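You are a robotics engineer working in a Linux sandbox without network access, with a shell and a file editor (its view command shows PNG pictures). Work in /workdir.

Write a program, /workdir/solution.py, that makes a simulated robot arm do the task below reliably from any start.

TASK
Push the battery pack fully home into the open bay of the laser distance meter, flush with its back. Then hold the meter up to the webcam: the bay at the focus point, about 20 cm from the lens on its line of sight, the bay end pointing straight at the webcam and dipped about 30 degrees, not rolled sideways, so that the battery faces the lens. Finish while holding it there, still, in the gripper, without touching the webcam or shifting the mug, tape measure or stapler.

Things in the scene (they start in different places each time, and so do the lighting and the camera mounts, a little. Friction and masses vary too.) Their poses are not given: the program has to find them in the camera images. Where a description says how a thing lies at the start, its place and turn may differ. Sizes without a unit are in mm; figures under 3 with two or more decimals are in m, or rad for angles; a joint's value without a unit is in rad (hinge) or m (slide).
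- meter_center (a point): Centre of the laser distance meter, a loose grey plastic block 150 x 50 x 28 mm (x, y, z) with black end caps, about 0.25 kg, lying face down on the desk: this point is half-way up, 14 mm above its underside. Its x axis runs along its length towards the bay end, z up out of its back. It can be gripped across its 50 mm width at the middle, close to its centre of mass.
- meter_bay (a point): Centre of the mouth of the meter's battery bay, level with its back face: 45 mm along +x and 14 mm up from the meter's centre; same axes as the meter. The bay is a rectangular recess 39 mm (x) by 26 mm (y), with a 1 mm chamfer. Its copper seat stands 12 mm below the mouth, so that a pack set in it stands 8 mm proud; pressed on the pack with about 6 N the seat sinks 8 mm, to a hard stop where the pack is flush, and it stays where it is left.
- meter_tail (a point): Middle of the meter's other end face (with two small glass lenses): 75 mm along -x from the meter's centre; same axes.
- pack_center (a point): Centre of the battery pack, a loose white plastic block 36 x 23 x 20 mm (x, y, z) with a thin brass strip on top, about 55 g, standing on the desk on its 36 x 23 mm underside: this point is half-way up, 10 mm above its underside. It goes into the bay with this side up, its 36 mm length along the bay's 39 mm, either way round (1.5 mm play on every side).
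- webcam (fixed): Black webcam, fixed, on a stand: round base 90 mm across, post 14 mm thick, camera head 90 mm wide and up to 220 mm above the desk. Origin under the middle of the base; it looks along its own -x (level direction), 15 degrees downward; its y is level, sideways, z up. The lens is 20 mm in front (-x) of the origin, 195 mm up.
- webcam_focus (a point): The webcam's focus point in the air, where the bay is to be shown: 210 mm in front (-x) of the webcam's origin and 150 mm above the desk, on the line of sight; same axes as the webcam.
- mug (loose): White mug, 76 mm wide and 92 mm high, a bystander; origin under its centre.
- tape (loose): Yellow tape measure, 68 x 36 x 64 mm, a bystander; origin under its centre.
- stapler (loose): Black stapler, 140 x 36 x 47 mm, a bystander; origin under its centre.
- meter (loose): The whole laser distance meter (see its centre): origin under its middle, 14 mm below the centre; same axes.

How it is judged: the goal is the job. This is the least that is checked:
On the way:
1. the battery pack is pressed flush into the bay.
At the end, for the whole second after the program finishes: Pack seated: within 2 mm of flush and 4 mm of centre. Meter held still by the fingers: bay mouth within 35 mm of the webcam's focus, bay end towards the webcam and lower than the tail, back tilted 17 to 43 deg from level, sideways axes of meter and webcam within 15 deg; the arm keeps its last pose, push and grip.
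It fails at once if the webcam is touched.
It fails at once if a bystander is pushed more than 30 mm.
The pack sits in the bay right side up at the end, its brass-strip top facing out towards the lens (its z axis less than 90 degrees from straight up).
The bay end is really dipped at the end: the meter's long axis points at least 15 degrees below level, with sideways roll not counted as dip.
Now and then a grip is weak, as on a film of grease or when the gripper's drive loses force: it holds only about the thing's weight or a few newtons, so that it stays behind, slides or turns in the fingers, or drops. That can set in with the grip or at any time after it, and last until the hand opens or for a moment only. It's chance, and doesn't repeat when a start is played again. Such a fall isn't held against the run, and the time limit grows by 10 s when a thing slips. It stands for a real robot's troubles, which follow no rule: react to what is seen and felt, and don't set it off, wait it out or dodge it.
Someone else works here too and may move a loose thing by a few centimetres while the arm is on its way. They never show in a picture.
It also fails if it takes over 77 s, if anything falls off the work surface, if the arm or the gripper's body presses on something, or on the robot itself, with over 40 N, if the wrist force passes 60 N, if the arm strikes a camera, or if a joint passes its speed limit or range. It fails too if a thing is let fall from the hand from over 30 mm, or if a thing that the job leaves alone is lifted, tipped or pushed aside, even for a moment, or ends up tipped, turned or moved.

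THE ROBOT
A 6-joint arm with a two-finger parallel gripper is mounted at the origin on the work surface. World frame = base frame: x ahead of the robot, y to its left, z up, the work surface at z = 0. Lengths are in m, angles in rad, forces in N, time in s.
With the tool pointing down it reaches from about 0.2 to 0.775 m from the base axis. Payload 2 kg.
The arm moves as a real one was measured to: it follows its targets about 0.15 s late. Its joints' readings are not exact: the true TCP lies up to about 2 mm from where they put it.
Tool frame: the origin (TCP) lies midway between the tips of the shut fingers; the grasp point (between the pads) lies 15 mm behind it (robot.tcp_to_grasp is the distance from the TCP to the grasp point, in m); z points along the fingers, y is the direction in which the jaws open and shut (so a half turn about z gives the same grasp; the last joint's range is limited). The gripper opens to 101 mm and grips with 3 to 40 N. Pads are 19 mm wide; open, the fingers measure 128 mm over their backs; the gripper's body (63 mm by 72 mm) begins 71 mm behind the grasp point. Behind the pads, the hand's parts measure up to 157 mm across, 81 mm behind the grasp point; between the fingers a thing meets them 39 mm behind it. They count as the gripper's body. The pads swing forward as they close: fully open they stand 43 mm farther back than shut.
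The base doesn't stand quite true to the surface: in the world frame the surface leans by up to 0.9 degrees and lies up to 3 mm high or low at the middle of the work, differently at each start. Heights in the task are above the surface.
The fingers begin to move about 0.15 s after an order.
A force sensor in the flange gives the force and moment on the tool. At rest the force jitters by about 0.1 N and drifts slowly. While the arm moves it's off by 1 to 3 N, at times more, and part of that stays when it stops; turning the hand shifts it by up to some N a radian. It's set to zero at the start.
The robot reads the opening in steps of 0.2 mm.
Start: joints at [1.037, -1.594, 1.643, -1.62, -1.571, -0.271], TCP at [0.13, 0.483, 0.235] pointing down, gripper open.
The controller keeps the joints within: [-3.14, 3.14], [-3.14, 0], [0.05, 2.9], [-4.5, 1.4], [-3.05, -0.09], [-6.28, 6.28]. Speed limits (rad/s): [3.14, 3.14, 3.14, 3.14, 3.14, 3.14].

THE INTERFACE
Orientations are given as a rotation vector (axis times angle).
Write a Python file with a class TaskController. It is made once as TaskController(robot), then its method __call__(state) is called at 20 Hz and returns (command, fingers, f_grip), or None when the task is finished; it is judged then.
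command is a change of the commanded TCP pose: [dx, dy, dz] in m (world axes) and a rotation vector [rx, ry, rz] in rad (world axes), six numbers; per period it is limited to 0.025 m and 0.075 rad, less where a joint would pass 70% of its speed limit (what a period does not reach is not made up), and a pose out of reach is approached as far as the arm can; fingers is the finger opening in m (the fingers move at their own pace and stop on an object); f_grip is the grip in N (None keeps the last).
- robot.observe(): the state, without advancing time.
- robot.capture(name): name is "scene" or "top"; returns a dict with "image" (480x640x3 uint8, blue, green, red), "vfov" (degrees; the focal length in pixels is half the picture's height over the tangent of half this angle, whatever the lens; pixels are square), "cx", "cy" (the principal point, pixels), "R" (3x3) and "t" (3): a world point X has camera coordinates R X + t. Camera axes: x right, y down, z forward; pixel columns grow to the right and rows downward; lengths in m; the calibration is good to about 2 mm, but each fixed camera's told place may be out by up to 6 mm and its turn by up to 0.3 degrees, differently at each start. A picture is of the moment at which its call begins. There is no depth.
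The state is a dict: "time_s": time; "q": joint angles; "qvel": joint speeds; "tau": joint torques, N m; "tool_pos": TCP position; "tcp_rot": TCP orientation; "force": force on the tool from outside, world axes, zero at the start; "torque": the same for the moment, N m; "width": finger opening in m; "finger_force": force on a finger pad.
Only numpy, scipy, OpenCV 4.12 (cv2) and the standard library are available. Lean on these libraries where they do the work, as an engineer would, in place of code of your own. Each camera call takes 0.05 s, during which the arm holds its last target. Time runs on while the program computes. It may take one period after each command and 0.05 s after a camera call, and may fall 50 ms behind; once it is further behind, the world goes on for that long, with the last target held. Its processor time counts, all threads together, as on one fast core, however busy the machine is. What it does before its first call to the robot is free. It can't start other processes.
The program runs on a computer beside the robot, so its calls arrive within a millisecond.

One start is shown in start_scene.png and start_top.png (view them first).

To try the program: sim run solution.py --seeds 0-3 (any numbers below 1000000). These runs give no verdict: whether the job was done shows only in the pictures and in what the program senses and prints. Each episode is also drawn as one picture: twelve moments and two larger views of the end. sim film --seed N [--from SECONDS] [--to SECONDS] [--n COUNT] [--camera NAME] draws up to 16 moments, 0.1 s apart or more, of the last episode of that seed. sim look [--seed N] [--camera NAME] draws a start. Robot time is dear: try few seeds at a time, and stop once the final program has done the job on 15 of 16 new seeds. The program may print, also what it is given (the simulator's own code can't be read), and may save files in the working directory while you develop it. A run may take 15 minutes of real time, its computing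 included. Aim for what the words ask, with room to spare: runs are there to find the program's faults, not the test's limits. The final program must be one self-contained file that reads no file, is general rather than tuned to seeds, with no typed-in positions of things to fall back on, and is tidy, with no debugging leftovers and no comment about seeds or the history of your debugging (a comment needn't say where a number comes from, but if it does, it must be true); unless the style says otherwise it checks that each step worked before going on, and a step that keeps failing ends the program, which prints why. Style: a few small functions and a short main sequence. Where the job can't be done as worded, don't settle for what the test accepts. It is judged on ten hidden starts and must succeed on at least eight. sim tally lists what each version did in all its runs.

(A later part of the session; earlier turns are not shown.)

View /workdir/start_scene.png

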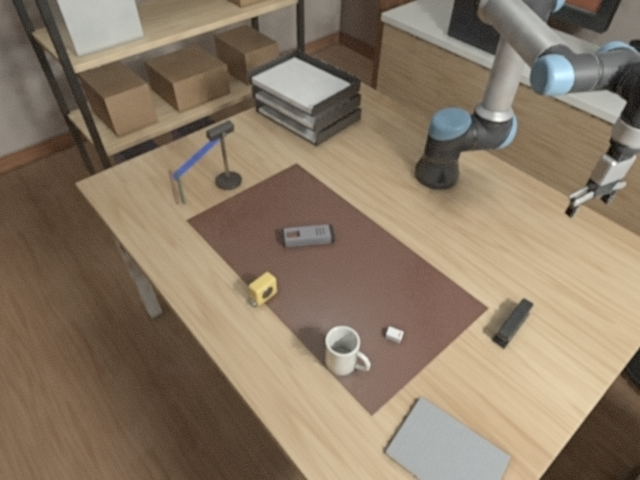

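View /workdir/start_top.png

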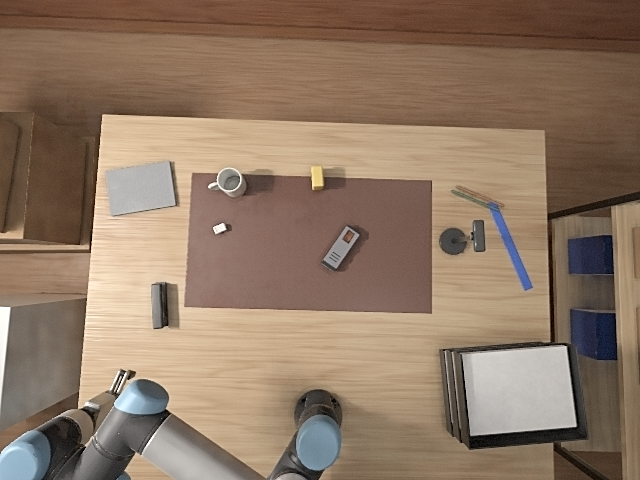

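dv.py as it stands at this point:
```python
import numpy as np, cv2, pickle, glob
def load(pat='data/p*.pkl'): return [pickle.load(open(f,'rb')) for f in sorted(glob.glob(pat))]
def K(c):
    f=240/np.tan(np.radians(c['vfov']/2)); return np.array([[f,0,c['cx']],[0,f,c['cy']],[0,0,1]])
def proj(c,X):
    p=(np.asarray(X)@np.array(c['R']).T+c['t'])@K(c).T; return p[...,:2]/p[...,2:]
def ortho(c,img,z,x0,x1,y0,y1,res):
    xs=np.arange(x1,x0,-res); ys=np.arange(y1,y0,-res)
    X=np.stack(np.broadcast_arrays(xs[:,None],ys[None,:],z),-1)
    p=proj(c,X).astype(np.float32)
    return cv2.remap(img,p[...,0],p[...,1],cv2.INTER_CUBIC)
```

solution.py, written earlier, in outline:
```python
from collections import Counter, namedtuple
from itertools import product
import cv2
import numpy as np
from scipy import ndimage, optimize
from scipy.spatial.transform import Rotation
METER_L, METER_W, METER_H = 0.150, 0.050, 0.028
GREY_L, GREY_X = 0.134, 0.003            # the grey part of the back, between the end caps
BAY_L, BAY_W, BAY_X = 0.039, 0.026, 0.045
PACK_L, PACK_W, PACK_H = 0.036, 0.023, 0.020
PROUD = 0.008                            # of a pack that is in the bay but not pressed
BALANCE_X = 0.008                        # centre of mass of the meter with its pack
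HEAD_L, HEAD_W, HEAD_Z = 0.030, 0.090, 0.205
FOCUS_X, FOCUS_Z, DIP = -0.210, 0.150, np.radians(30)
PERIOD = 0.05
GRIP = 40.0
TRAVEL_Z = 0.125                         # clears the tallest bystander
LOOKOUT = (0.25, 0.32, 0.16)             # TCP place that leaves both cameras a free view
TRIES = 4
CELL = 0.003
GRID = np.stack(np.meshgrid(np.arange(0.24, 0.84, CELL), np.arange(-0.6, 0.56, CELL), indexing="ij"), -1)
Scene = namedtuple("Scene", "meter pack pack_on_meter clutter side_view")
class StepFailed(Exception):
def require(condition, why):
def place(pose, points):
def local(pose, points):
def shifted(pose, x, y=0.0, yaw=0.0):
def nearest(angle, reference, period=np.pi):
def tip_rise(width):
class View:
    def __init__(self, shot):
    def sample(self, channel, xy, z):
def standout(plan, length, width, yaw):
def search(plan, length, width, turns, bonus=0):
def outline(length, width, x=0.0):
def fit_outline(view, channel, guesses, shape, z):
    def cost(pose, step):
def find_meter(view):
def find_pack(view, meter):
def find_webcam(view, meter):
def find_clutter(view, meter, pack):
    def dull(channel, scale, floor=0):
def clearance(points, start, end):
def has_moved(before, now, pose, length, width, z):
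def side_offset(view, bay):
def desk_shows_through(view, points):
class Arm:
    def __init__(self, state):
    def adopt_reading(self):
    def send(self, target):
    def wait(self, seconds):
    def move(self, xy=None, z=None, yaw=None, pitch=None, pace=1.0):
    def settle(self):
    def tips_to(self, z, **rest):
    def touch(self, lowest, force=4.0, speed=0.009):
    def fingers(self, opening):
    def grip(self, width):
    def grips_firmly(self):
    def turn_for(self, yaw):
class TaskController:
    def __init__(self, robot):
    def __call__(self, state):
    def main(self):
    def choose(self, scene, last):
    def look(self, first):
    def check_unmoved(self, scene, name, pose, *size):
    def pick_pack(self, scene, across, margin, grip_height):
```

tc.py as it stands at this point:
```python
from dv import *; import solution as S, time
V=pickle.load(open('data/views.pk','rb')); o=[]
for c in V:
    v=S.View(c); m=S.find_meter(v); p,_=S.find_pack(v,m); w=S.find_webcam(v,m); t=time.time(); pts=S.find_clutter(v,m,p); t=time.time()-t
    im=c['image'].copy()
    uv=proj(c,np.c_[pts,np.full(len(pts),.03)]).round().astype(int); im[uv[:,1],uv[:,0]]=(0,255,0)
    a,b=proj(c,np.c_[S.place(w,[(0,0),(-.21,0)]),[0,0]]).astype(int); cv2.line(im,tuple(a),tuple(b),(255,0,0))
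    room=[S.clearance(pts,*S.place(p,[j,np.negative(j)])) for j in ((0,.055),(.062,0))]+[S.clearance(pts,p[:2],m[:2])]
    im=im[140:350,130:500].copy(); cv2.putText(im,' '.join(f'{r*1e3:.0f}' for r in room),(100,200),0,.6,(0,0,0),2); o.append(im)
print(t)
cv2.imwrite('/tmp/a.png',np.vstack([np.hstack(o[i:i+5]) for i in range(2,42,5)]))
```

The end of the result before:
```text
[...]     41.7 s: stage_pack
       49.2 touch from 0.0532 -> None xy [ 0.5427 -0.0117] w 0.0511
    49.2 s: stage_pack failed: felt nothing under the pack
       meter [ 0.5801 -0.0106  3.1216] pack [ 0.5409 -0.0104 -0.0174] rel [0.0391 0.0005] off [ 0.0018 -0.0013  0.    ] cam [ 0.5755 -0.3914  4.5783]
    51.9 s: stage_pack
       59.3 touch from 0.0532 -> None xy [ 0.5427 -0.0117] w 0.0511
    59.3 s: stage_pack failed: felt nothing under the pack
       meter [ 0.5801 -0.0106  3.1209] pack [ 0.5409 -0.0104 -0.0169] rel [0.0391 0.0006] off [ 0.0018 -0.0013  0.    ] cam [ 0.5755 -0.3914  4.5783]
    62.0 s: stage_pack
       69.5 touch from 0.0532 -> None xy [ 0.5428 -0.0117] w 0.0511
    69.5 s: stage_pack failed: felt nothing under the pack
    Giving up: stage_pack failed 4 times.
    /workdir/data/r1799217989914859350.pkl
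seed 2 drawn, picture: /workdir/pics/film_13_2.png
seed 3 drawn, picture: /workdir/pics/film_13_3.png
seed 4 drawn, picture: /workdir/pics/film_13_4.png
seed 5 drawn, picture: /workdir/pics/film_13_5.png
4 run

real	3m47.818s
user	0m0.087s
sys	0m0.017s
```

```bash
cd /workdir; cat > show.py <<'E'
import sys
from dv import *
np.set_printoptions(precision=4,suppress=True,linewidth=200)
log,shots=pickle.load(open(sys.argv[1],'rb')); o=[]
T=np.array([l[0]['time_s'] for l in log]); last=np.array([.55,.0,.03])
for t,n,c in shots[2:22]:
    p=log[np.argmin(abs(T-t))][0]['tool_pos'].copy()
    if p[0]<.3: p=last*[1,1,0]+[0,0,.03]
    last=p
    u,v=proj(c,p*[1,1,.8]).astype(int)
    im=cv2.resize(c['image'][v-50:v+50,u-50:u+50],(330,330),interpolation=cv2.INTER_CUBIC); cv2.putText(im,f'{t:.1f} {n}',(5,20),0,.6,(0,255,255),2); o.append(im)
while len(o)%5:o.append(o[0]*0)
cv2.imwrite('/tmp/a.png',np.vstack([np.hstack(o[i:i+5]) for i in range(0,len(o),5)]))
if len(sys.argv)>2:
  for st,tg,w in log[::int(sys.argv[4])]:
    if float(sys.argv[2])<st['time_s']<float(sys.argv[3]): print(round(st['time_s'],2),st['tool_pos'],round(tg[3],2),round(st['width'],4),round(st['finger_force'],1),st['force'].round(1),st['torque'].round(2))
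E
python3 show.py data/r1799217989914859350.pkl 23 30 1
```

View /tmp/a.png

```text
23.03 [ 0.5443 -0.0113  0.0239] 3.13 0.037 0.0 [-0.7 -3.4  0.4] [-0.22  0.04 -0.11]
23.08 [ 0.5443 -0.0113  0.0235] 3.13 0.037 0.0 [-0.5 -3.4  0. ] [-0.2   0.05 -0.11]
23.13 [ 0.5443 -0.0113  0.023 ] 3.13 0.037 0.0 [-1.2 -3.4  0.1] [-0.22  0.06 -0.12]
23.18 [ 0.5443 -0.0113  0.0226] 3.13 0.037 0.0 [-1.  -3.4  0.2] [-0.23  0.04 -0.12]
23.23 [ 0.5443 -0.0113  0.0221] 3.13 0.037 0.0 [-1.1 -3.6  0.6] [-0.25  0.04 -0.11]
23.28 [ 0.5444 -0.0113  0.0218] 3.13 0.037 4.5 [-4.7 -2.9  9.6] [ 0.08  1.14 -0.05]
23.33 [ 0.5445 -0.0113  0.0217] 3.13 0.037 6.3 [-5.  -2.7 13.2] [ 0.18  1.33 -0.02]
23.38 [ 0.5445 -0.0113  0.0219] 3.13 0.037 1.1 [-1.4 -3.5  2.9] [-0.2   0.16 -0.1 ]
23.43 [ 0.5443 -0.0113  0.0225] 3.13 0.037 0.0 [-0.4 -3.4 -0.4] [-0.2   0.05 -0.09]
23.48 [ 0.5442 -0.0113  0.0241] 3.13 0.037 0.0 [-1.  -3.1 -0.3] [-0.21  0.04 -0.11]
23.53 [ 0.5442 -0.0113  0.0268] 3.13 0.037 0.0 [-1.4 -2.7 -0.8] [-0.19  0.08 -0.11]
23.58 [ 0.5443 -0.0113  0.0296] 3.13 0.037 0.0 [-2.1 -3.8 -0.1] [-0.21  0.07 -0.11]
23.63 [ 0.5444 -0.0113  0.0318] 3.13 0.037 0.0 [-1.8 -3.6 -0.2] [-0.2   0.07 -0.1 ]
23.68 [ 0.5444 -0.0114  0.033 ] 3.13 0.037 0.0 [-1.5 -3.8 -0.5] [-0.21  0.07 -0.11]
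23.73 [ 0.5444 -0.0113  0.0336] 3.13 0.032 0.0 [-1.5 -3.6 -0.6] [-0.21  0.06 -0.13]
23.78 [ 0.5444 -0.0113  0.0339] 3.13 0.0256 0.0 [-0.9 -3.7 -0.7] [-0.21  0.05 -0.11]
23.83 [ 0.5445 -0.0114  0.0344] 3.13 0.0211 36.0 [-2.1 -3.2  7. ] [-0.11  0.64 -0.11]
23.88 [ 0.5446 -0.0114  0.0345] 3.13 0.0211 35.4 [ 0.1 -4.   1.8] [-0.28 -0.15 -0.12]
23.93 [ 0.5446 -0.0114  0.0345] 3.13 0.0211 35.4 [ 0.  -4.1  1.8] [-0.28 -0.2  -0.12]
23.98 [ 0.5446 -0.0114  0.0345] 3.13 0.0211 35.4 [-0.  -4.   1.6] [-0.27 -0.19 -0.12]
24.03 [ 0.5445 -0.0114  0.0345] 3.13 0.0217 26.6 [-0.9 -3.9 -0.8] [-0.2   0.   -0.12]
24.08 [ 0.5442 -0.0113  0.0347] 3.13 0.0226 6.4 [-1.3 -4.2 -1.6] [-0.22  0.1  -0.12]
24.13 [ 0.5442 -0.0113  0.0357] 3.13 0.0228 4.1 [-1.1 -4.2 -1.2] [-0.21  0.04 -0.12]
24.18 [ 0.5438 -0.0113  0.0368] 3.14 0.0228 3.8 [ 0.1 -3.7  0. ] [-0.19 -0.12 -0.09]
24.23 [ 0.5418 -0.0115  0.0375] 3.15 0.0228 3.7 [ 0.3 -3.1 -1. ] [-0.19 -0.19 -0.11]
24.28 [ 0.5375 -0.0117  0.0378] 3.15 0.0228 3.6 [ 0.5 -2.8 -0.1] [-0.21 -0.18 -0.09]
24.33 [ 0.531  -0.0119  0.038 ] 3.15 0.0228 3.6 [-0.5 -2.8 -0. ] [-0.18 -0.1  -0.08]
24.38 [ 0.5233 -0.0123  0.0381] 3.16 0.0228 3.6 [-0.6 -4.1 -0. ] [-0.2   0.   -0.09]
24.43 [ 0.5158 -0.0126  0.0382] 3.16 0.0228 3.5 [-0.7 -2.4 -0.1] [-0.2   0.11 -0.08]
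24.48 [ 0.5096 -0.0128  0.0383] 3.16 0.0228 3.5 [-1.6 -3.9 -0.9] [-0.24  0.2  -0.1 ]
24.53 [ 0.5056 -0.0129  0.0383] 3.16 0.02 40.3 [-1.3 -3.8  0.4] [-0.2   0.11 -0.08]
24.58 [ 0.5033 -0.013   0.0383] 3.16 0.02 39.5 [-0.9 -3.6 -1.1] [-0.18  0.11 -0.09]
24.63 [ 0.5021 -0.013   0.0383] 3.16 0.02 39.5 [-0.5 -3.5 -1.2] [-0.21  0.07 -0.1 ]
24.68 [ 0.5015 -0.0131  0.0383] 3.16 0.02 39.5 [-0.1 -3.4 -0.8] [-0.23  0.03 -0.08]
24.73 [ 0.5011 -0.0131  0.0382] 3.16 0.02 39.5 [-0.3 -3.5 -0.6] [-0.22  0.05 -0.1 ]
24.78 [ 0.501  -0.0131  0.0382] 3.16 0.02 39.5 [-0.4 -3.4 -0.8] [-0.21  0.03 -0.09]
24.83 [ 0.5009 -0.0131  0.0381] 3.16 0.02 39.5 [-0.3 -3.6 -0.8] [-0.21  0.01 -0.1 ]
24.88 [ 0.5009 -0.0131  0.0379] 3.16 0.02 39.5 [-0.  -3.7 -0.6] [-0.22  0.02 -0.09]
24.93 [ 0.5008 -0.0131  0.0375] 3.16 0.02 39.5 [-0.7 -3.4 -0.8] [-0.2   0.03 -0.09]
24.98 [ 0.5008 -0.0131  0.0371] 3.16 0.02 39.7 [-1.2 -3.4  1.3] [-0.18  0.23 -0.09]
25.03 [ 0.5008 -0.0131  0.0368] 3.16 0.02 40.0 [-2.4 -3.2  4.6] [-0.14  0.6  -0.08]
25.08 [ 0.5009 -0.0131  0.0365] 3.16 0.02 40.2 [-2.5 -3.4  6.3] [-0.12  0.7  -0.08]
25.13 [ 0.5009 -0.0131  0.0367] 3.16 0.02 39.8 [-1.  -3.7  3.6] [-0.17  0.1  -0.09]
25.18 [ 0.5009 -0.0131  0.0372] 3.16 0.02 39.5 [ 0.2 -3.8 -0.4] [-0.21 -0.   -0.09]
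25.23 [ 0.5006 -0.0131  0.0376] 3.16 0.02 39.5 [-0.1 -3.7 -1. ] [-0.21  0.01 -0.1 ]
25.28 [ 0.5001 -0.0131  0.0378] 3.16 0.02 39.5 [-0.6 -3.8 -0.8] [-0.22  0.05 -0.1 ]
25.33 [ 0.4995 -0.0131  0.038 ] 3.16 0.02 39.5 [-0.5 -3.2 -0.6] [-0.19  0.07 -0.11]
25.38 [ 0.4992 -0.0131  0.0381] 3.16 0.02 39.5 [-0.6 -3.3 -0.8] [-0.2   0.06 -0.1 ]
25.43 [ 0.499  -0.0131  0.0382] 3.16 0.02 39.5 [-0.5 -3.4 -0.7] [-0.21  0.04 -0.1 ]
25.48 [ 0.4989 -0.0131  0.0381] 3.16 0.02 39.5 [-0.5 -3.4 -0.6] [-0.2   0.04 -0.1 ]
25.53 [ 0.4989 -0.0131  0.0382] 3.16 0.02 39.5 [-0.7 -3.3 -0.9] [-0.21  0.05 -0.1 ]
25.58 [ 0.4988 -0.0131  0.0382] 3.16 0.02 39.5 [-0.8 -3.3 -0.6] [-0.21  0.05 -0.1 ]
25.63 [ 0.4988 -0.0131  0.0381] 3.16 0.02 39.5 [-0.7 -3.3 -0.8] [-0.21  0.04 -0.1 ]
25.68 [ 0.4988 -0.0131  0.0378] 3.16 0.02 39.5 [-0.4 -3.2 -0.5] [-0.2   0.03 -0.09]
25.73 [ 0.4988 -0.0131  0.0375] 3.16 0.02 39.5 [-0.6 -3.4 -0.4] [-0.22  0.04 -0.1 ]
25.78 [ 0.4988 -0.0131  0.0371] 3.16 0.02 39.5 [-0.7 -3.6 -0.6] [-0.22  0.06 -0.11]
25.83 [ 0.4988 -0.0131  0.0367] 3.16 0.02 39.6 [-0.9 -3.5 -0.4] [-0.22  0.06 -0.09]
25.88 [ 0.4988 -0.0131  0.0363] 3.16 0.02 39.8 [-2.5 -3.4  3.1] [-0.17  0.54 -0.1 ]
25.93 [ 0.4989 -0.0132  0.036 ] 3.16 0.02 40.0 [-3.  -3.1  4.7] [-0.14  0.6  -0.1 ]
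25.98 [ 0.4989 -0.0132  0.0357] 3.16 0.02 40.1 [-2.7 -3.3  6.3] [-0.13  0.67 -0.09]
26.03 [ 0.4989 -0.0132  0.0358] 3.16 0.02 39.8 [-1.5 -3.1  3.9] [-0.15  0.18 -0.09]
26.08 [ 0.4989 -0.0132  0.0364] 3.16 0.02 39.5 [-1.1 -3.2  0.2] [-0.21  0.02 -0.09]
26.13 [ 0.4988 -0.0131  0.037 ] 3.16 0.02 39.5 [-0.7 -3.3 -0.4] [-0.26  0.08 -0.1 ]
26.18 [ 0.4993 -0.0131  0.0375] 3.16 0.02 39.5 [-1.  -3.5 -0.2] [-0.23  0.1  -0.1 ]
26.23 [ 0.5003 -0.0131  0.0379] 3.16 0.02 39.5 [-0.5 -3.  -0.9] [-0.19  0.05 -0.1 ]
26.28 [ 0.5014 -0.0131  0.038 ] 3.16 0.02 39.5 [-1.  -3.4 -1.1] [-0.19  0.04 -0.11]
26.33 [ 0.5021 -0.0131  0.0381] 3.16 0.02 39.5 [-0.6 -3.5 -0.8] [-0.21  0.03 -0.11]
26.38 [ 0.5024 -0.0131  0.0381] 3.16 0.02 39.5 [-0.6 -3.3 -0.8] [-0.19  0.02 -0.09]
26.43 [ 0.5026 -0.0131  0.0381] 3.16 0.02 39.5 [-0.8 -3.3 -0.9] [-0.19  0.05 -0.1 ]
26.48 [ 0.5027 -0.013   0.0382] 3.16 0.02 39.5 [-0.9 -3.2 -0.7] [-0.19  0.05 -0.11]
26.53 [ 0.5027 -0.013   0.0382] 3.16 0.02 39.5 [-0.8 -3.2 -0.7] [-0.2   0.05 -0.1 ]
26.58 [ 0.5028 -0.0131  0.0381] 3.16 0.02 39.5 [-0.8 -3.  -0.8] [-0.19  0.05 -0.1 ]
26.63 [ 0.5028 -0.013   0.0378] 3.16 0.02 39.5 [-0.9 -3.1 -0.8] [-0.18  0.06 -0.09]
26.68 [ 0.5028 -0.013   0.0375] 3.16 0.02 39.7 [-1.6 -3.1  0.9] [-0.19  0.2  -0.1 ]
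26.73 [ 0.5028 -0.0131  0.0372] 3.16 0.02 40.0 [-2.8 -3.   4.4] [-0.13  0.62 -0.11]
26.78 [ 0.5029 -0.0131  0.0369] 3.16 0.02 40.2 [-3.7 -2.8  6.5] [-0.09  0.75 -0.11]
26.83 [ 0.5029 -0.0131  0.0371] 3.16 0.02 39.8 [-1.8 -3.1  3. ] [-0.13  0.19 -0.1 ]
26.88 [ 0.5029 -0.0131  0.0375] 3.16 0.02 39.5 [-1.2 -2.8  0. ] [-0.16  0.04 -0.1 ]
26.93 [ 0.5026 -0.0133  0.0378] 3.16 0.02 39.5 [-0.9 -2.8 -0.3] [-0.15  0.04 -0.11]
26.98 [ 0.5021 -0.0138  0.038 ] 3.16 0.02 39.5 [-0.7 -3.5 -0.8] [-0.19  0.04 -0.1 ]
27.03 [ 0.5015 -0.0143  0.0381] 3.16 0.02 39.5 [-0.5 -3.4 -1. ] [-0.2   0.06 -0.09]
27.08 [ 0.5012 -0.0147  0.0381] 3.16 0.02 39.5 [-0.3 -3.7 -0.8] [-0.21  0.04 -0.1 ]
27.13 [ 0.501  -0.0149  0.0381] 3.16 0.02 39.5 [ 0.  -3.5 -0.6] [-0.2   0.01 -0.08]
27.18 [ 0.5009 -0.015   0.0382] 3.16 0.02 39.5 [-0.5 -3.3 -0.8] [-0.2   0.02 -0.08]
27.23 [ 0.5009 -0.015   0.0382] 3.16 0.02 39.5 [-0.5 -3.4 -0.8] [-0.21  0.04 -0.1 ]
27.28 [ 0.5009 -0.015   0.0382] 3.16 0.02 39.5 [-0.6 -3.3 -0.7] [-0.19  0.04 -0.1 ]
27.33 [ 0.5009 -0.0151  0.0381] 3.16 0.02 39.5 [-0.5 -3.1 -0.7] [-0.2   0.03 -0.09]
27.38 [ 0.5008 -0.0151  0.0378] 3.16 0.02 39.5 [-0.5 -3.2 -0.9] [-0.2   0.04 -0.1 ]
27.43 [ 0.5008 -0.0151  0.0375] 3.16 0.02 39.5 [-0.5 -3.3 -0.9] [-0.19  0.04 -0.1 ]
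27.48 [ 0.5008 -0.0151  0.0371] 3.16 0.02 39.5 [-0.4 -3.4 -0.5] [-0.2   0.04 -0.11]
27.53 [ 0.5008 -0.0151  0.0367] 3.16 0.02 39.8 [-1.9 -3.   2.1] [-0.14  0.45 -0.09]
27.58 [ 0.5009 -0.0151  0.0364] 3.16 0.02 40.0 [-2.7 -3.3  4.9] [-0.12  0.61 -0.09]
27.63 [ 0.501  -0.0152  0.0361] 3.16 0.02 40.1 [-3.5 -3.2  6.9] [-0.12  0.74 -0.1 ]
27.68 [ 0.501  -0.0151  0.0363] 3.16 0.02 39.8 [-1.2 -3.6  3.9] [-0.17  0.14 -0.1 ]
27.73 [ 0.501  -0.0151  0.0369] 3.16 0.02 39.5 [-0.8 -4.  -0.4] [-0.25  0.06 -0.11]
27.78 [ 0.5009 -0.0146  0.0374] 3.16 0.02 39.5 [-1.1 -3.8 -1.2] [-0.24  0.07 -0.11]
27.83 [ 0.5009 -0.0136  0.0378] 3.16 0.02 39.5 [-1.1 -3.7 -0.9] [-0.22  0.06 -0.13]
27.88 [ 0.5008 -0.0126  0.038 ] 3.16 0.02 39.5 [-1.  -3.9 -1.4] [-0.3   0.06 -0.11]
27.93 [ 0.5008 -0.0119  0.0381] 3.16 0.02 39.5 [-0.7 -3.5 -1. ] [-0.31  0.04 -0.12]
27.98 [ 0.5008 -0.0115  0.0382] 3.16 0.02 39.5 [-0.5 -3.9 -0.5] [-0.32  0.02 -0.09]
28.03 [ 0.5008 -0.0113  0.0382] 3.16 0.02 39.5 [-0.9 -4.  -0.2] [-0.34  0.02 -0.1 ]
28.08 [ 0.5008 -0.0112  0.0382] 3.16 0.02 39.5 [-0.8 -3.9 -0.8] [-0.34  0.03 -0.11]
28.13 [ 0.5008 -0.0112  0.0382] 3.16 0.02 39.5 [-0.9 -4.1 -0.6] [-0.34  0.02 -0.11]
28.18 [ 0.5008 -0.0112  0.0381] 3.16 0.02 39.5 [-0.8 -4.  -0.7] [-0.35  0.06 -0.12]
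28.23 [ 0.5008 -0.0112  0.0379] 3.16 0.02 39.5 [-0.6 -4.3 -0.7] [-0.36  0.05 -0.1 ]
28.28 [ 0.5008 -0.0111  0.0375] 3.16 0.02 39.5 [-0.7 -3.9 -1. ] [-0.34  0.04 -0.1 ]
28.33 [ 0.5008 -0.0111  0.0371] 3.16 0.02 39.5 [-0.6 -4.  -0.5] [-0.36  0.04 -0.1 ]
28.38 [ 0.5008 -0.0111  0.0367] 3.16 0.02 39.8 [-1.7 -4.   1.4] [-0.31  0.37 -0.11]
28.43 [ 0.5008 -0.0112  0.0364] 3.16 0.02 40.0 [-2.5 -3.5  4.9] [-0.22  0.61 -0.11]
28.48 [ 0.5009 -0.0112  0.0361] 3.16 0.02 40.1 [-3.4 -3.5  6.5] [-0.18  0.71 -0.11]
28.53 [ 0.5009 -0.0111  0.0363] 3.16 0.02 39.8 [-1.6 -3.7  3.6] [-0.23  0.12 -0.11]
28.58 [ 0.5009 -0.0111  0.0369] 3.16 0.02 39.5 [-1.3 -3.6 -0.2] [-0.33  0.09 -0.11]
28.63 [ 0.5013 -0.0111  0.0374] 3.16 0.02 39.5 [-2.2 -3.4 -0.6] [-0.32  0.23 -0.11]
28.68 [ 0.5034 -0.0111  0.0377] 3.16 0.02 39.5 [-3.5 -4.  -0.8] [-0.28  0.29 -0.12]
28.73 [ 0.5076 -0.0111  0.0381] 3.16 0.02 40.2 [-6.9 -3.8  5. ] [-0.19  1.33 -0.1 ]
28.78 [ 0.5141 -0.0112  0.0383] 3.16 0.02 39.8 [-5.1 -3.8  1.8] [-0.21  0.6  -0.12]
28.83 [ 0.5218 -0.0113  0.0385] 3.16 0.02 39.8 [-3.1 -3.6  1.4] [-0.22  0.51 -0.12]
28.88 [ 0.5294 -0.0114  0.0385] 3.16 0.02 39.8 [-1.8 -3.8  0.6] [-0.21  0.32 -0.14]
28.93 [ 0.5356 -0.0114  0.0384] 3.16 0.02 39.8 [-2.1 -3.9  2.2] [-0.22  0.26 -0.13]
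28.98 [ 0.5396 -0.0114  0.0384] 3.16 0.02 39.9 [-1.9 -3.9  2.2] [-0.22  0.37 -0.13]
29.03 [ 0.5419 -0.0114  0.0384] 3.16 0.02 40.0 [-2.6 -3.5  3.6] [-0.22  0.48 -0.13]
29.08 [ 0.543  -0.0114  0.0383] 3.16 0.0251 0.0 [-1.1 -3.7 -0.8] [-0.23  0.04 -0.13]
29.13 [ 0.5436 -0.0113  0.0382] 3.16 0.0314 0.0 [-1.1 -3.5 -0.1] [-0.19  0.06 -0.12]
29.18 [ 0.544  -0.0113  0.0382] 3.16 0.0338 0.0 [-1.5 -3.7 -0.2] [-0.22  0.06 -0.12]
29.23 [ 0.5441 -0.0113  0.0382] 3.16 0.034 0.0 [-1.2 -3.2  0.1] [-0.21  0.06 -0.12]
29.28 [ 0.5442 -0.0113  0.0382] 3.16 0.034 0.0 [-1.2 -3.3  0.1] [-0.21  0.06 -0.11]
29.33 [ 0.5443 -0.0113  0.0382] 3.16 0.034 0.0 [-1.3 -3.3  0.2] [-0.21  0.06 -0.12]
29.38 [ 0.5443 -0.0113  0.0383] 3.16 0.034 0.0 [-1.3 -3.8 -0.3] [-0.21  0.07 -0.12]
29.43 [ 0.5442 -0.0113  0.0388] 3.16 0.034 0.0 [-1.5 -3.3 -1.1] [-0.21  0.07 -0.13]
29.48 [ 0.544  -0.0112  0.0412] 3.16 0.034 0.0 [-1.3 -3.2 -1.2] [-0.22  0.04 -0.11]
29.53 [ 0.5439 -0.0112  0.0466] 3.16 0.034 0.0 [ 0.2 -3.8 -2.8] [-0.2   0.07 -0.12]
29.58 [ 0.544  -0.0112  0.0552] 3.16 0.034 0.0 [-0.2 -4.2 -1.4] [-0.21  0.07 -0.11]
29.63 [ 0.5442 -0.0113  0.0665] 3.16 0.034 0.0 [-0.9 -3.8 -1.4] [-0.21  0.07 -0.11]
29.68 [ 0.5445 -0.0114  0.0794] 3.16 0.034 0.0 [-0.4 -3.4 -1. ] [-0.2   0.04 -0.09]
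29.73 [ 0.5448 -0.0115  0.0924] 3.16 0.034 0.0 [-2.  -3.3 -0.1] [-0.21  0.07 -0.12]
29.78 [ 0.545  -0.0115  0.1041] 3.16 0.034 0.0 [-1.7 -2.9  0.5] [-0.2   0.05 -0.11]
29.83 [ 0.5451 -0.0115  0.1131] 3.16 0.034 0.0 [-1.7 -4.1  1.2] [-0.25  0.04 -0.12]
29.88 [ 0.5448 -0.0113  0.1188] 3.16 0.034 0.0 [-1.  -3.7  0.9] [-0.25 -0.01 -0.1 ]
29.93 [ 0.5438 -0.0104  0.122 ] 3.16 0.034 0.0 [-0.3 -4.6  0.5] [-0.31 -0.03 -0.1 ]
29.98 [ 0.5419 -0.0084  0.1237] 3.16 0.034 0.0 [ 0.6 -4.2  0.2] [-0.32 -0.06 -0.1 ]
```

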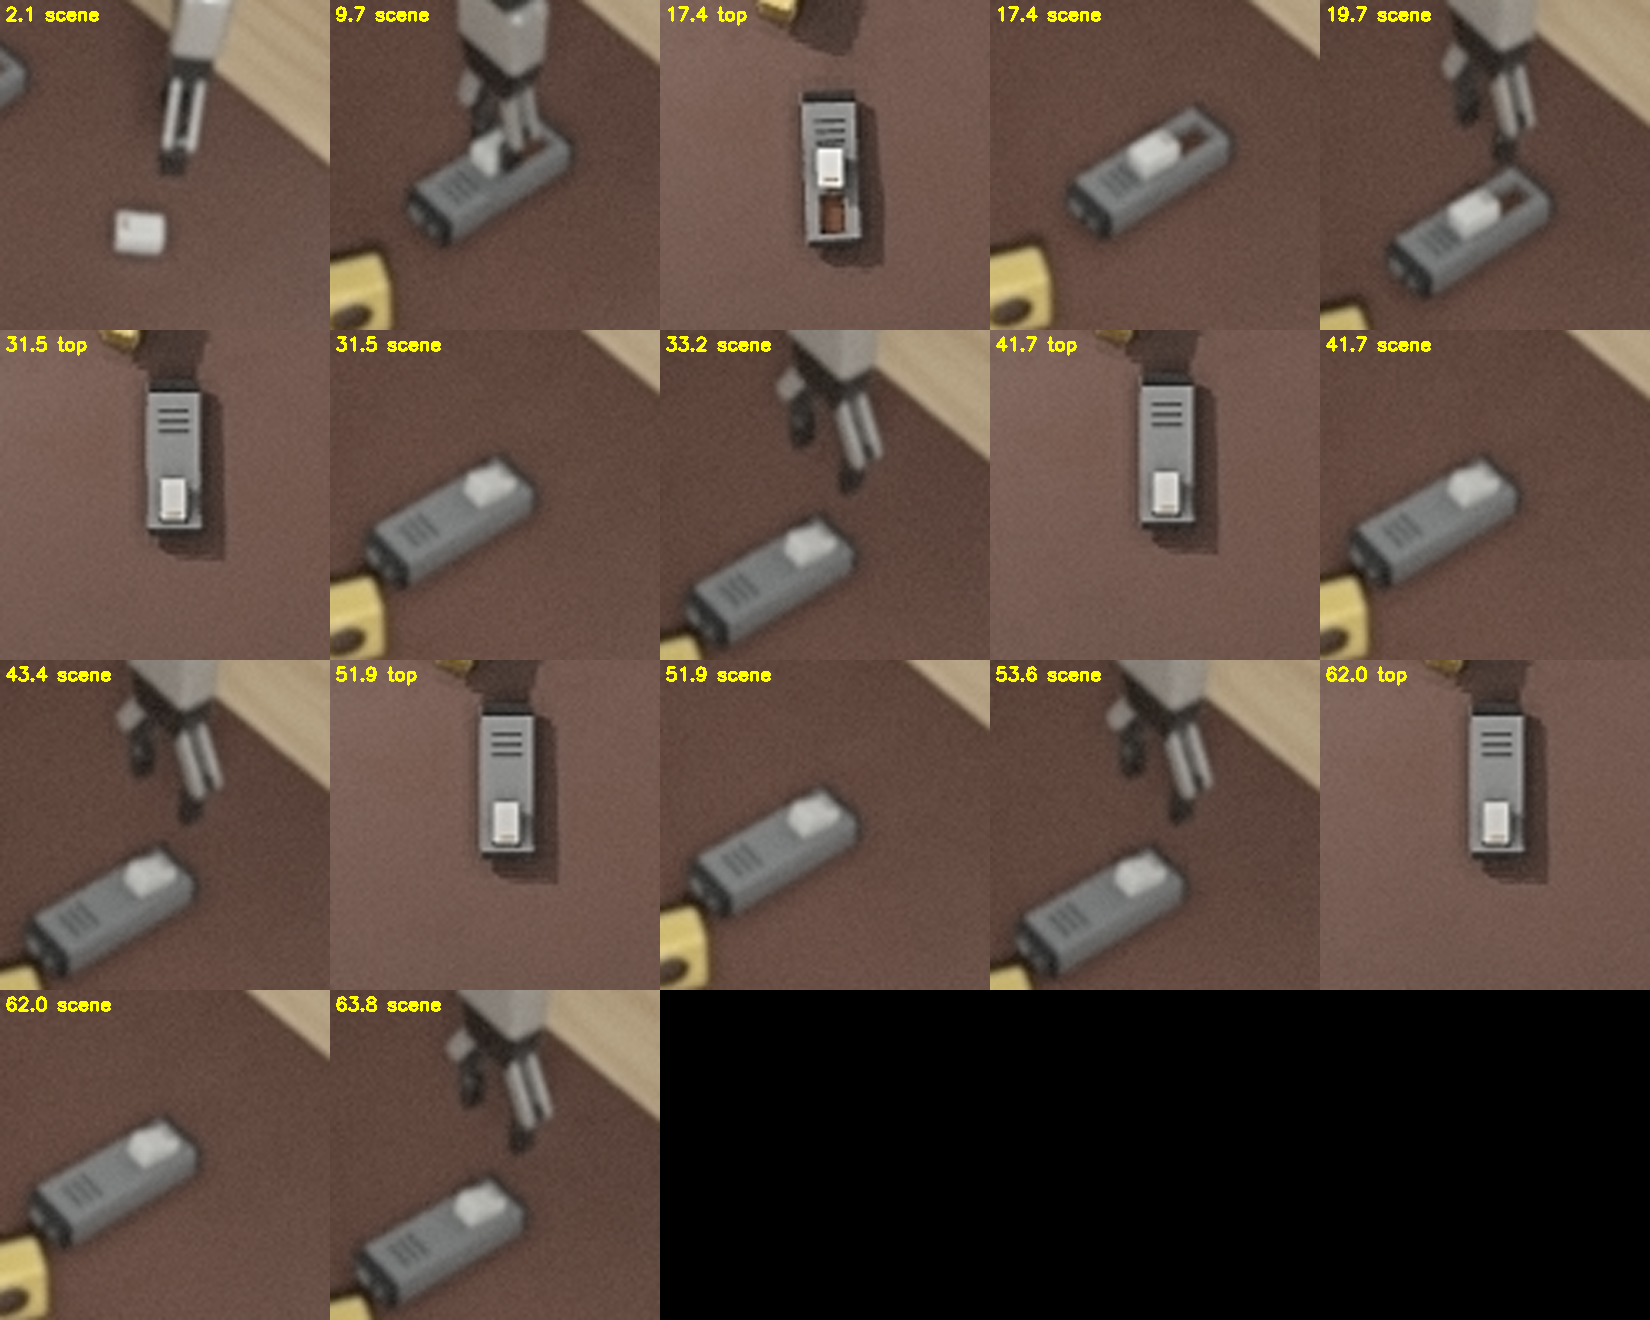

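```bash
cd /workdir; cat > te.py <<'E'
from dv import *; import solution as S, sys
from itertools import product
from scipy.spatial.transform import Rotation
np.set_printoptions(precision=2,suppress=True,linewidth=200)
def ratio(view,points):
    w=cv2.GaussianBlur(view.warmth,(0,0),.7); u=np.median(view.sample(w,S.GRID[::8,::8],0)); return (view.sample(w,points[:,:2],points[:,2])/u).max()
for f in sorted(glob.glob('data/r*.pkl')):
    log,shots=pickle.load(open(f,'rb'))
    v0=S.View(shots[0][2]); m0=S.find_meter(v0); w=S.find_webcam(v0,m0)
    # moved-check score with the gripper over the meter
    T=np.array([l[0]['time_s'] for l in log]); ref=None; sc=[]
    for k,(t,n,c) in enumerate(shots[:-2]):
        if n=='top': top=S.View(c); m=S.find_meter(top); p,on=S.find_pack(top,m); ref=k+1
        elif k!=ref:
            b,nw=S.View(shots[ref][2]),S.View(c); r=[]
            for pose,L,W,z in((m,.15,.05,.028),(p,.036,.023,.02+.028*on)):
                reach=20;xs,ys=(np.arange(-s/2-.069,s/2+.069,.003) for s in (L,W)); area=S.place(pose,np.stack(np.meshgrid(xs,ys),-1))
                mt=cv2.matchTemplate(nw.sample(nw.blue,area,z),b.sample(b.blue,area[20:-20,20:-20],z),cv2.TM_CCOEFF_NORMED); r.append(f'{mt[19:22,19:22].max():.2f}/{mt.max():.2f}')
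            sc.append(f'{t:.0f}s m{r[0]} p{r[1]}')
    print(f,sc)
    if abs(log[-1][1][4])<.4: continue
    off=S.side_offset(S.View(shots[ref][2]),S.shifted(m,S.BAY_X)); V={n:S.View(c) for t,n,c in shots[-2:]}
    for mg in (.006,.008):
      out=[]
      for dp,dx,dz in [(0,0,0)]+[(a,0,0) for a in(-12,-8,-5,5,8,12)]+[(0,0,a) for a in (-.004,.004,.008,.012)]+[(0,a,0) for a in(-.012,.012)]:
        c=(np.array([.075,.025,.014])-mg)*list(product((-1,1),repeat=3))-(.008,0,0)
        c=Rotation.from_euler('y',dp,degrees=True).apply(c)+(.008+dx-.045,0,dz-.014)
        c=Rotation.from_euler('ZY',[w[2],S.DIP]).apply(c)+np.r_[S.place(w,(-.21,0)),.15]
        out.append((ratio(V['top'],c),ratio(V['scene'],c+np.r_[off,0])))
      print('  ',mg,off*1e3,'\n',np.array(out).T)
E
python3 te.py
```

```text
data/r1799217623912184465.pkl ['2s m0.92/0.92 p1.00/1.00', '8s m0.69/0.69 p-0.31/0.31', '18s m1.00/1.00 p1.00/1.00', '33s m1.00/1.00 p1.00/1.00']
   0.006 [-14.18  -4.31] 
 [[0.31 0.43 0.37 0.32 0.37 0.4  0.39 0.35 0.28 0.31 0.39 1.   0.66]
 [0.21 0.79 0.61 0.44 0.2  0.25 0.3  0.34 0.3  0.5  0.68 0.47 0.27]]
   0.008 [-14.18  -4.31] 
 [[0.25 0.3  0.27 0.27 0.28 0.3  0.31 0.27 0.27 0.28 0.29 0.79 0.49]
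 [0.09 0.67 0.43 0.25 0.12 0.15 0.21 0.17 0.18 0.34 0.55 0.28 0.16]]
data/r1799217640458706599.pkl ['2s m1.00/1.00 p1.00/1.00', '8s m0.77/0.77 p0.40/0.64', '18s m1.00/1.00 p1.00/1.00', '32s m1.00/1.00 p1.00/1.00']
   0.006 [10.74 -4.33] 
 [[0.26 0.29 0.27 0.26 0.25 0.24 0.23 0.26 0.25 0.25 0.23 0.4  0.23]
 [0.8  0.66 0.69 0.69 0.91 0.92 0.92 0.67 0.87 0.92 0.91 0.82 0.85]]
   0.008 [10.74 -4.33] 
 [[0.22 0.23 0.22 0.22 0.22 0.21 0.17 0.22 0.22 0.23 0.22 0.24 0.22]
 [0.69 0.67 0.68 0.67 0.87 0.91 0.92 0.53 0.81 0.89 0.92 0.75 0.76]]
data/r1799217895907977149.pkl ['2s m1.00/1.00 p-0.05/0.99', '4s m1.00/1.00 p1.00/1.00', '11s m0.62/0.62 p0.19/0.61', '20s m0.99/0.99 p1.00/1.00', '34s m1.00/1.00 p0.99/0.99']
   0.006 [4.05 6.05] 
 [[0.21 0.4  0.33 0.28 0.21 0.21 0.24 0.26 0.23 0.25 0.27 0.58 0.3 ]
 [0.43 0.83 0.61 0.4  0.52 0.62 0.84 0.49 0.4  0.49 0.69 0.44 0.56]]
   0.008 [4.05 6.05] 
 [[0.21 0.24 0.21 0.21 0.21 0.2  0.18 0.21 0.21 0.21 0.23 0.37 0.25]
 [0.37 0.69 0.41 0.32 0.44 0.49 0.71 0.42 0.33 0.32 0.53 0.32 0.47]]
data/r1799217903505239294.pkl ['2s m0.96/0.96 p1.00/1.00', '8s m0.64/0.64 p0.15/0.60', '17s m1.00/1.00 p1.00/1.00', '31s m1.00/1.00 p1.00/1.00']
   0.006 [-2.35 -2.96] 
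 [[0.3  0.44 0.38 0.35 0.25 0.3  0.37 0.26 0.35 0.41 0.48 0.67 0.6 ]
 [0.45 0.9  0.72 0.49 0.51 0.54 0.72 0.5  0.41 0.53 0.66 0.52 0.54]]
   0.008 [-2.35 -2.96] 
 [[0.23 0.31 0.29 0.27 0.2  0.19 0.24 0.2  0.27 0.31 0.36 0.46 0.47]
 [0.36 0.8  0.53 0.33 0.39 0.43 0.57 0.39 0.31 0.42 0.56 0.32 0.45]]
data/r1799217969426713801.pkl ['2s m0.99/0.99 p-0.21/0.99', '4s m0.99/0.99 p1.00/1.00', '11s m0.54/0.54 p0.02/0.60', '20s m0.99/0.99 p1.00/1.00', '34s m0.99/0.99 p1.00/1.00', '41s m0.98/0.98 p1.00/1.00', '51s m0.99/0.99 p1.00/1.00']
   0.006 [-2.38  9.8 ] 
 [[0.28 0.52 0.43 0.35 0.25 0.28 0.35 0.32 0.32 0.39 0.49 0.69 0.64]
 [0.4  0.87 0.71 0.52 0.44 0.48 0.52 0.43 0.44 0.63 0.8  0.36 0.52]]
   0.008 [-2.38  9.8 ] 
 [[0.23 0.35 0.28 0.25 0.21 0.2  0.23 0.21 0.25 0.28 0.34 0.5  0.48]
 [0.27 0.77 0.54 0.35 0.31 0.33 0.38 0.31 0.32 0.5  0.69 0.2  0.37]]
data/r1799217989914859350.pkl ['2s m1.00/1.00 p1.00/1.00', '10s m0.73/0.73 p0.06/0.32', '20s m1.00/1.00 p1.00/1.00', '33s m1.00/1.00 p1.00/1.00', '43s m1.00/1.00 p1.00/1.00', '54s m1.00/1.00 p1.00/1.00']
```

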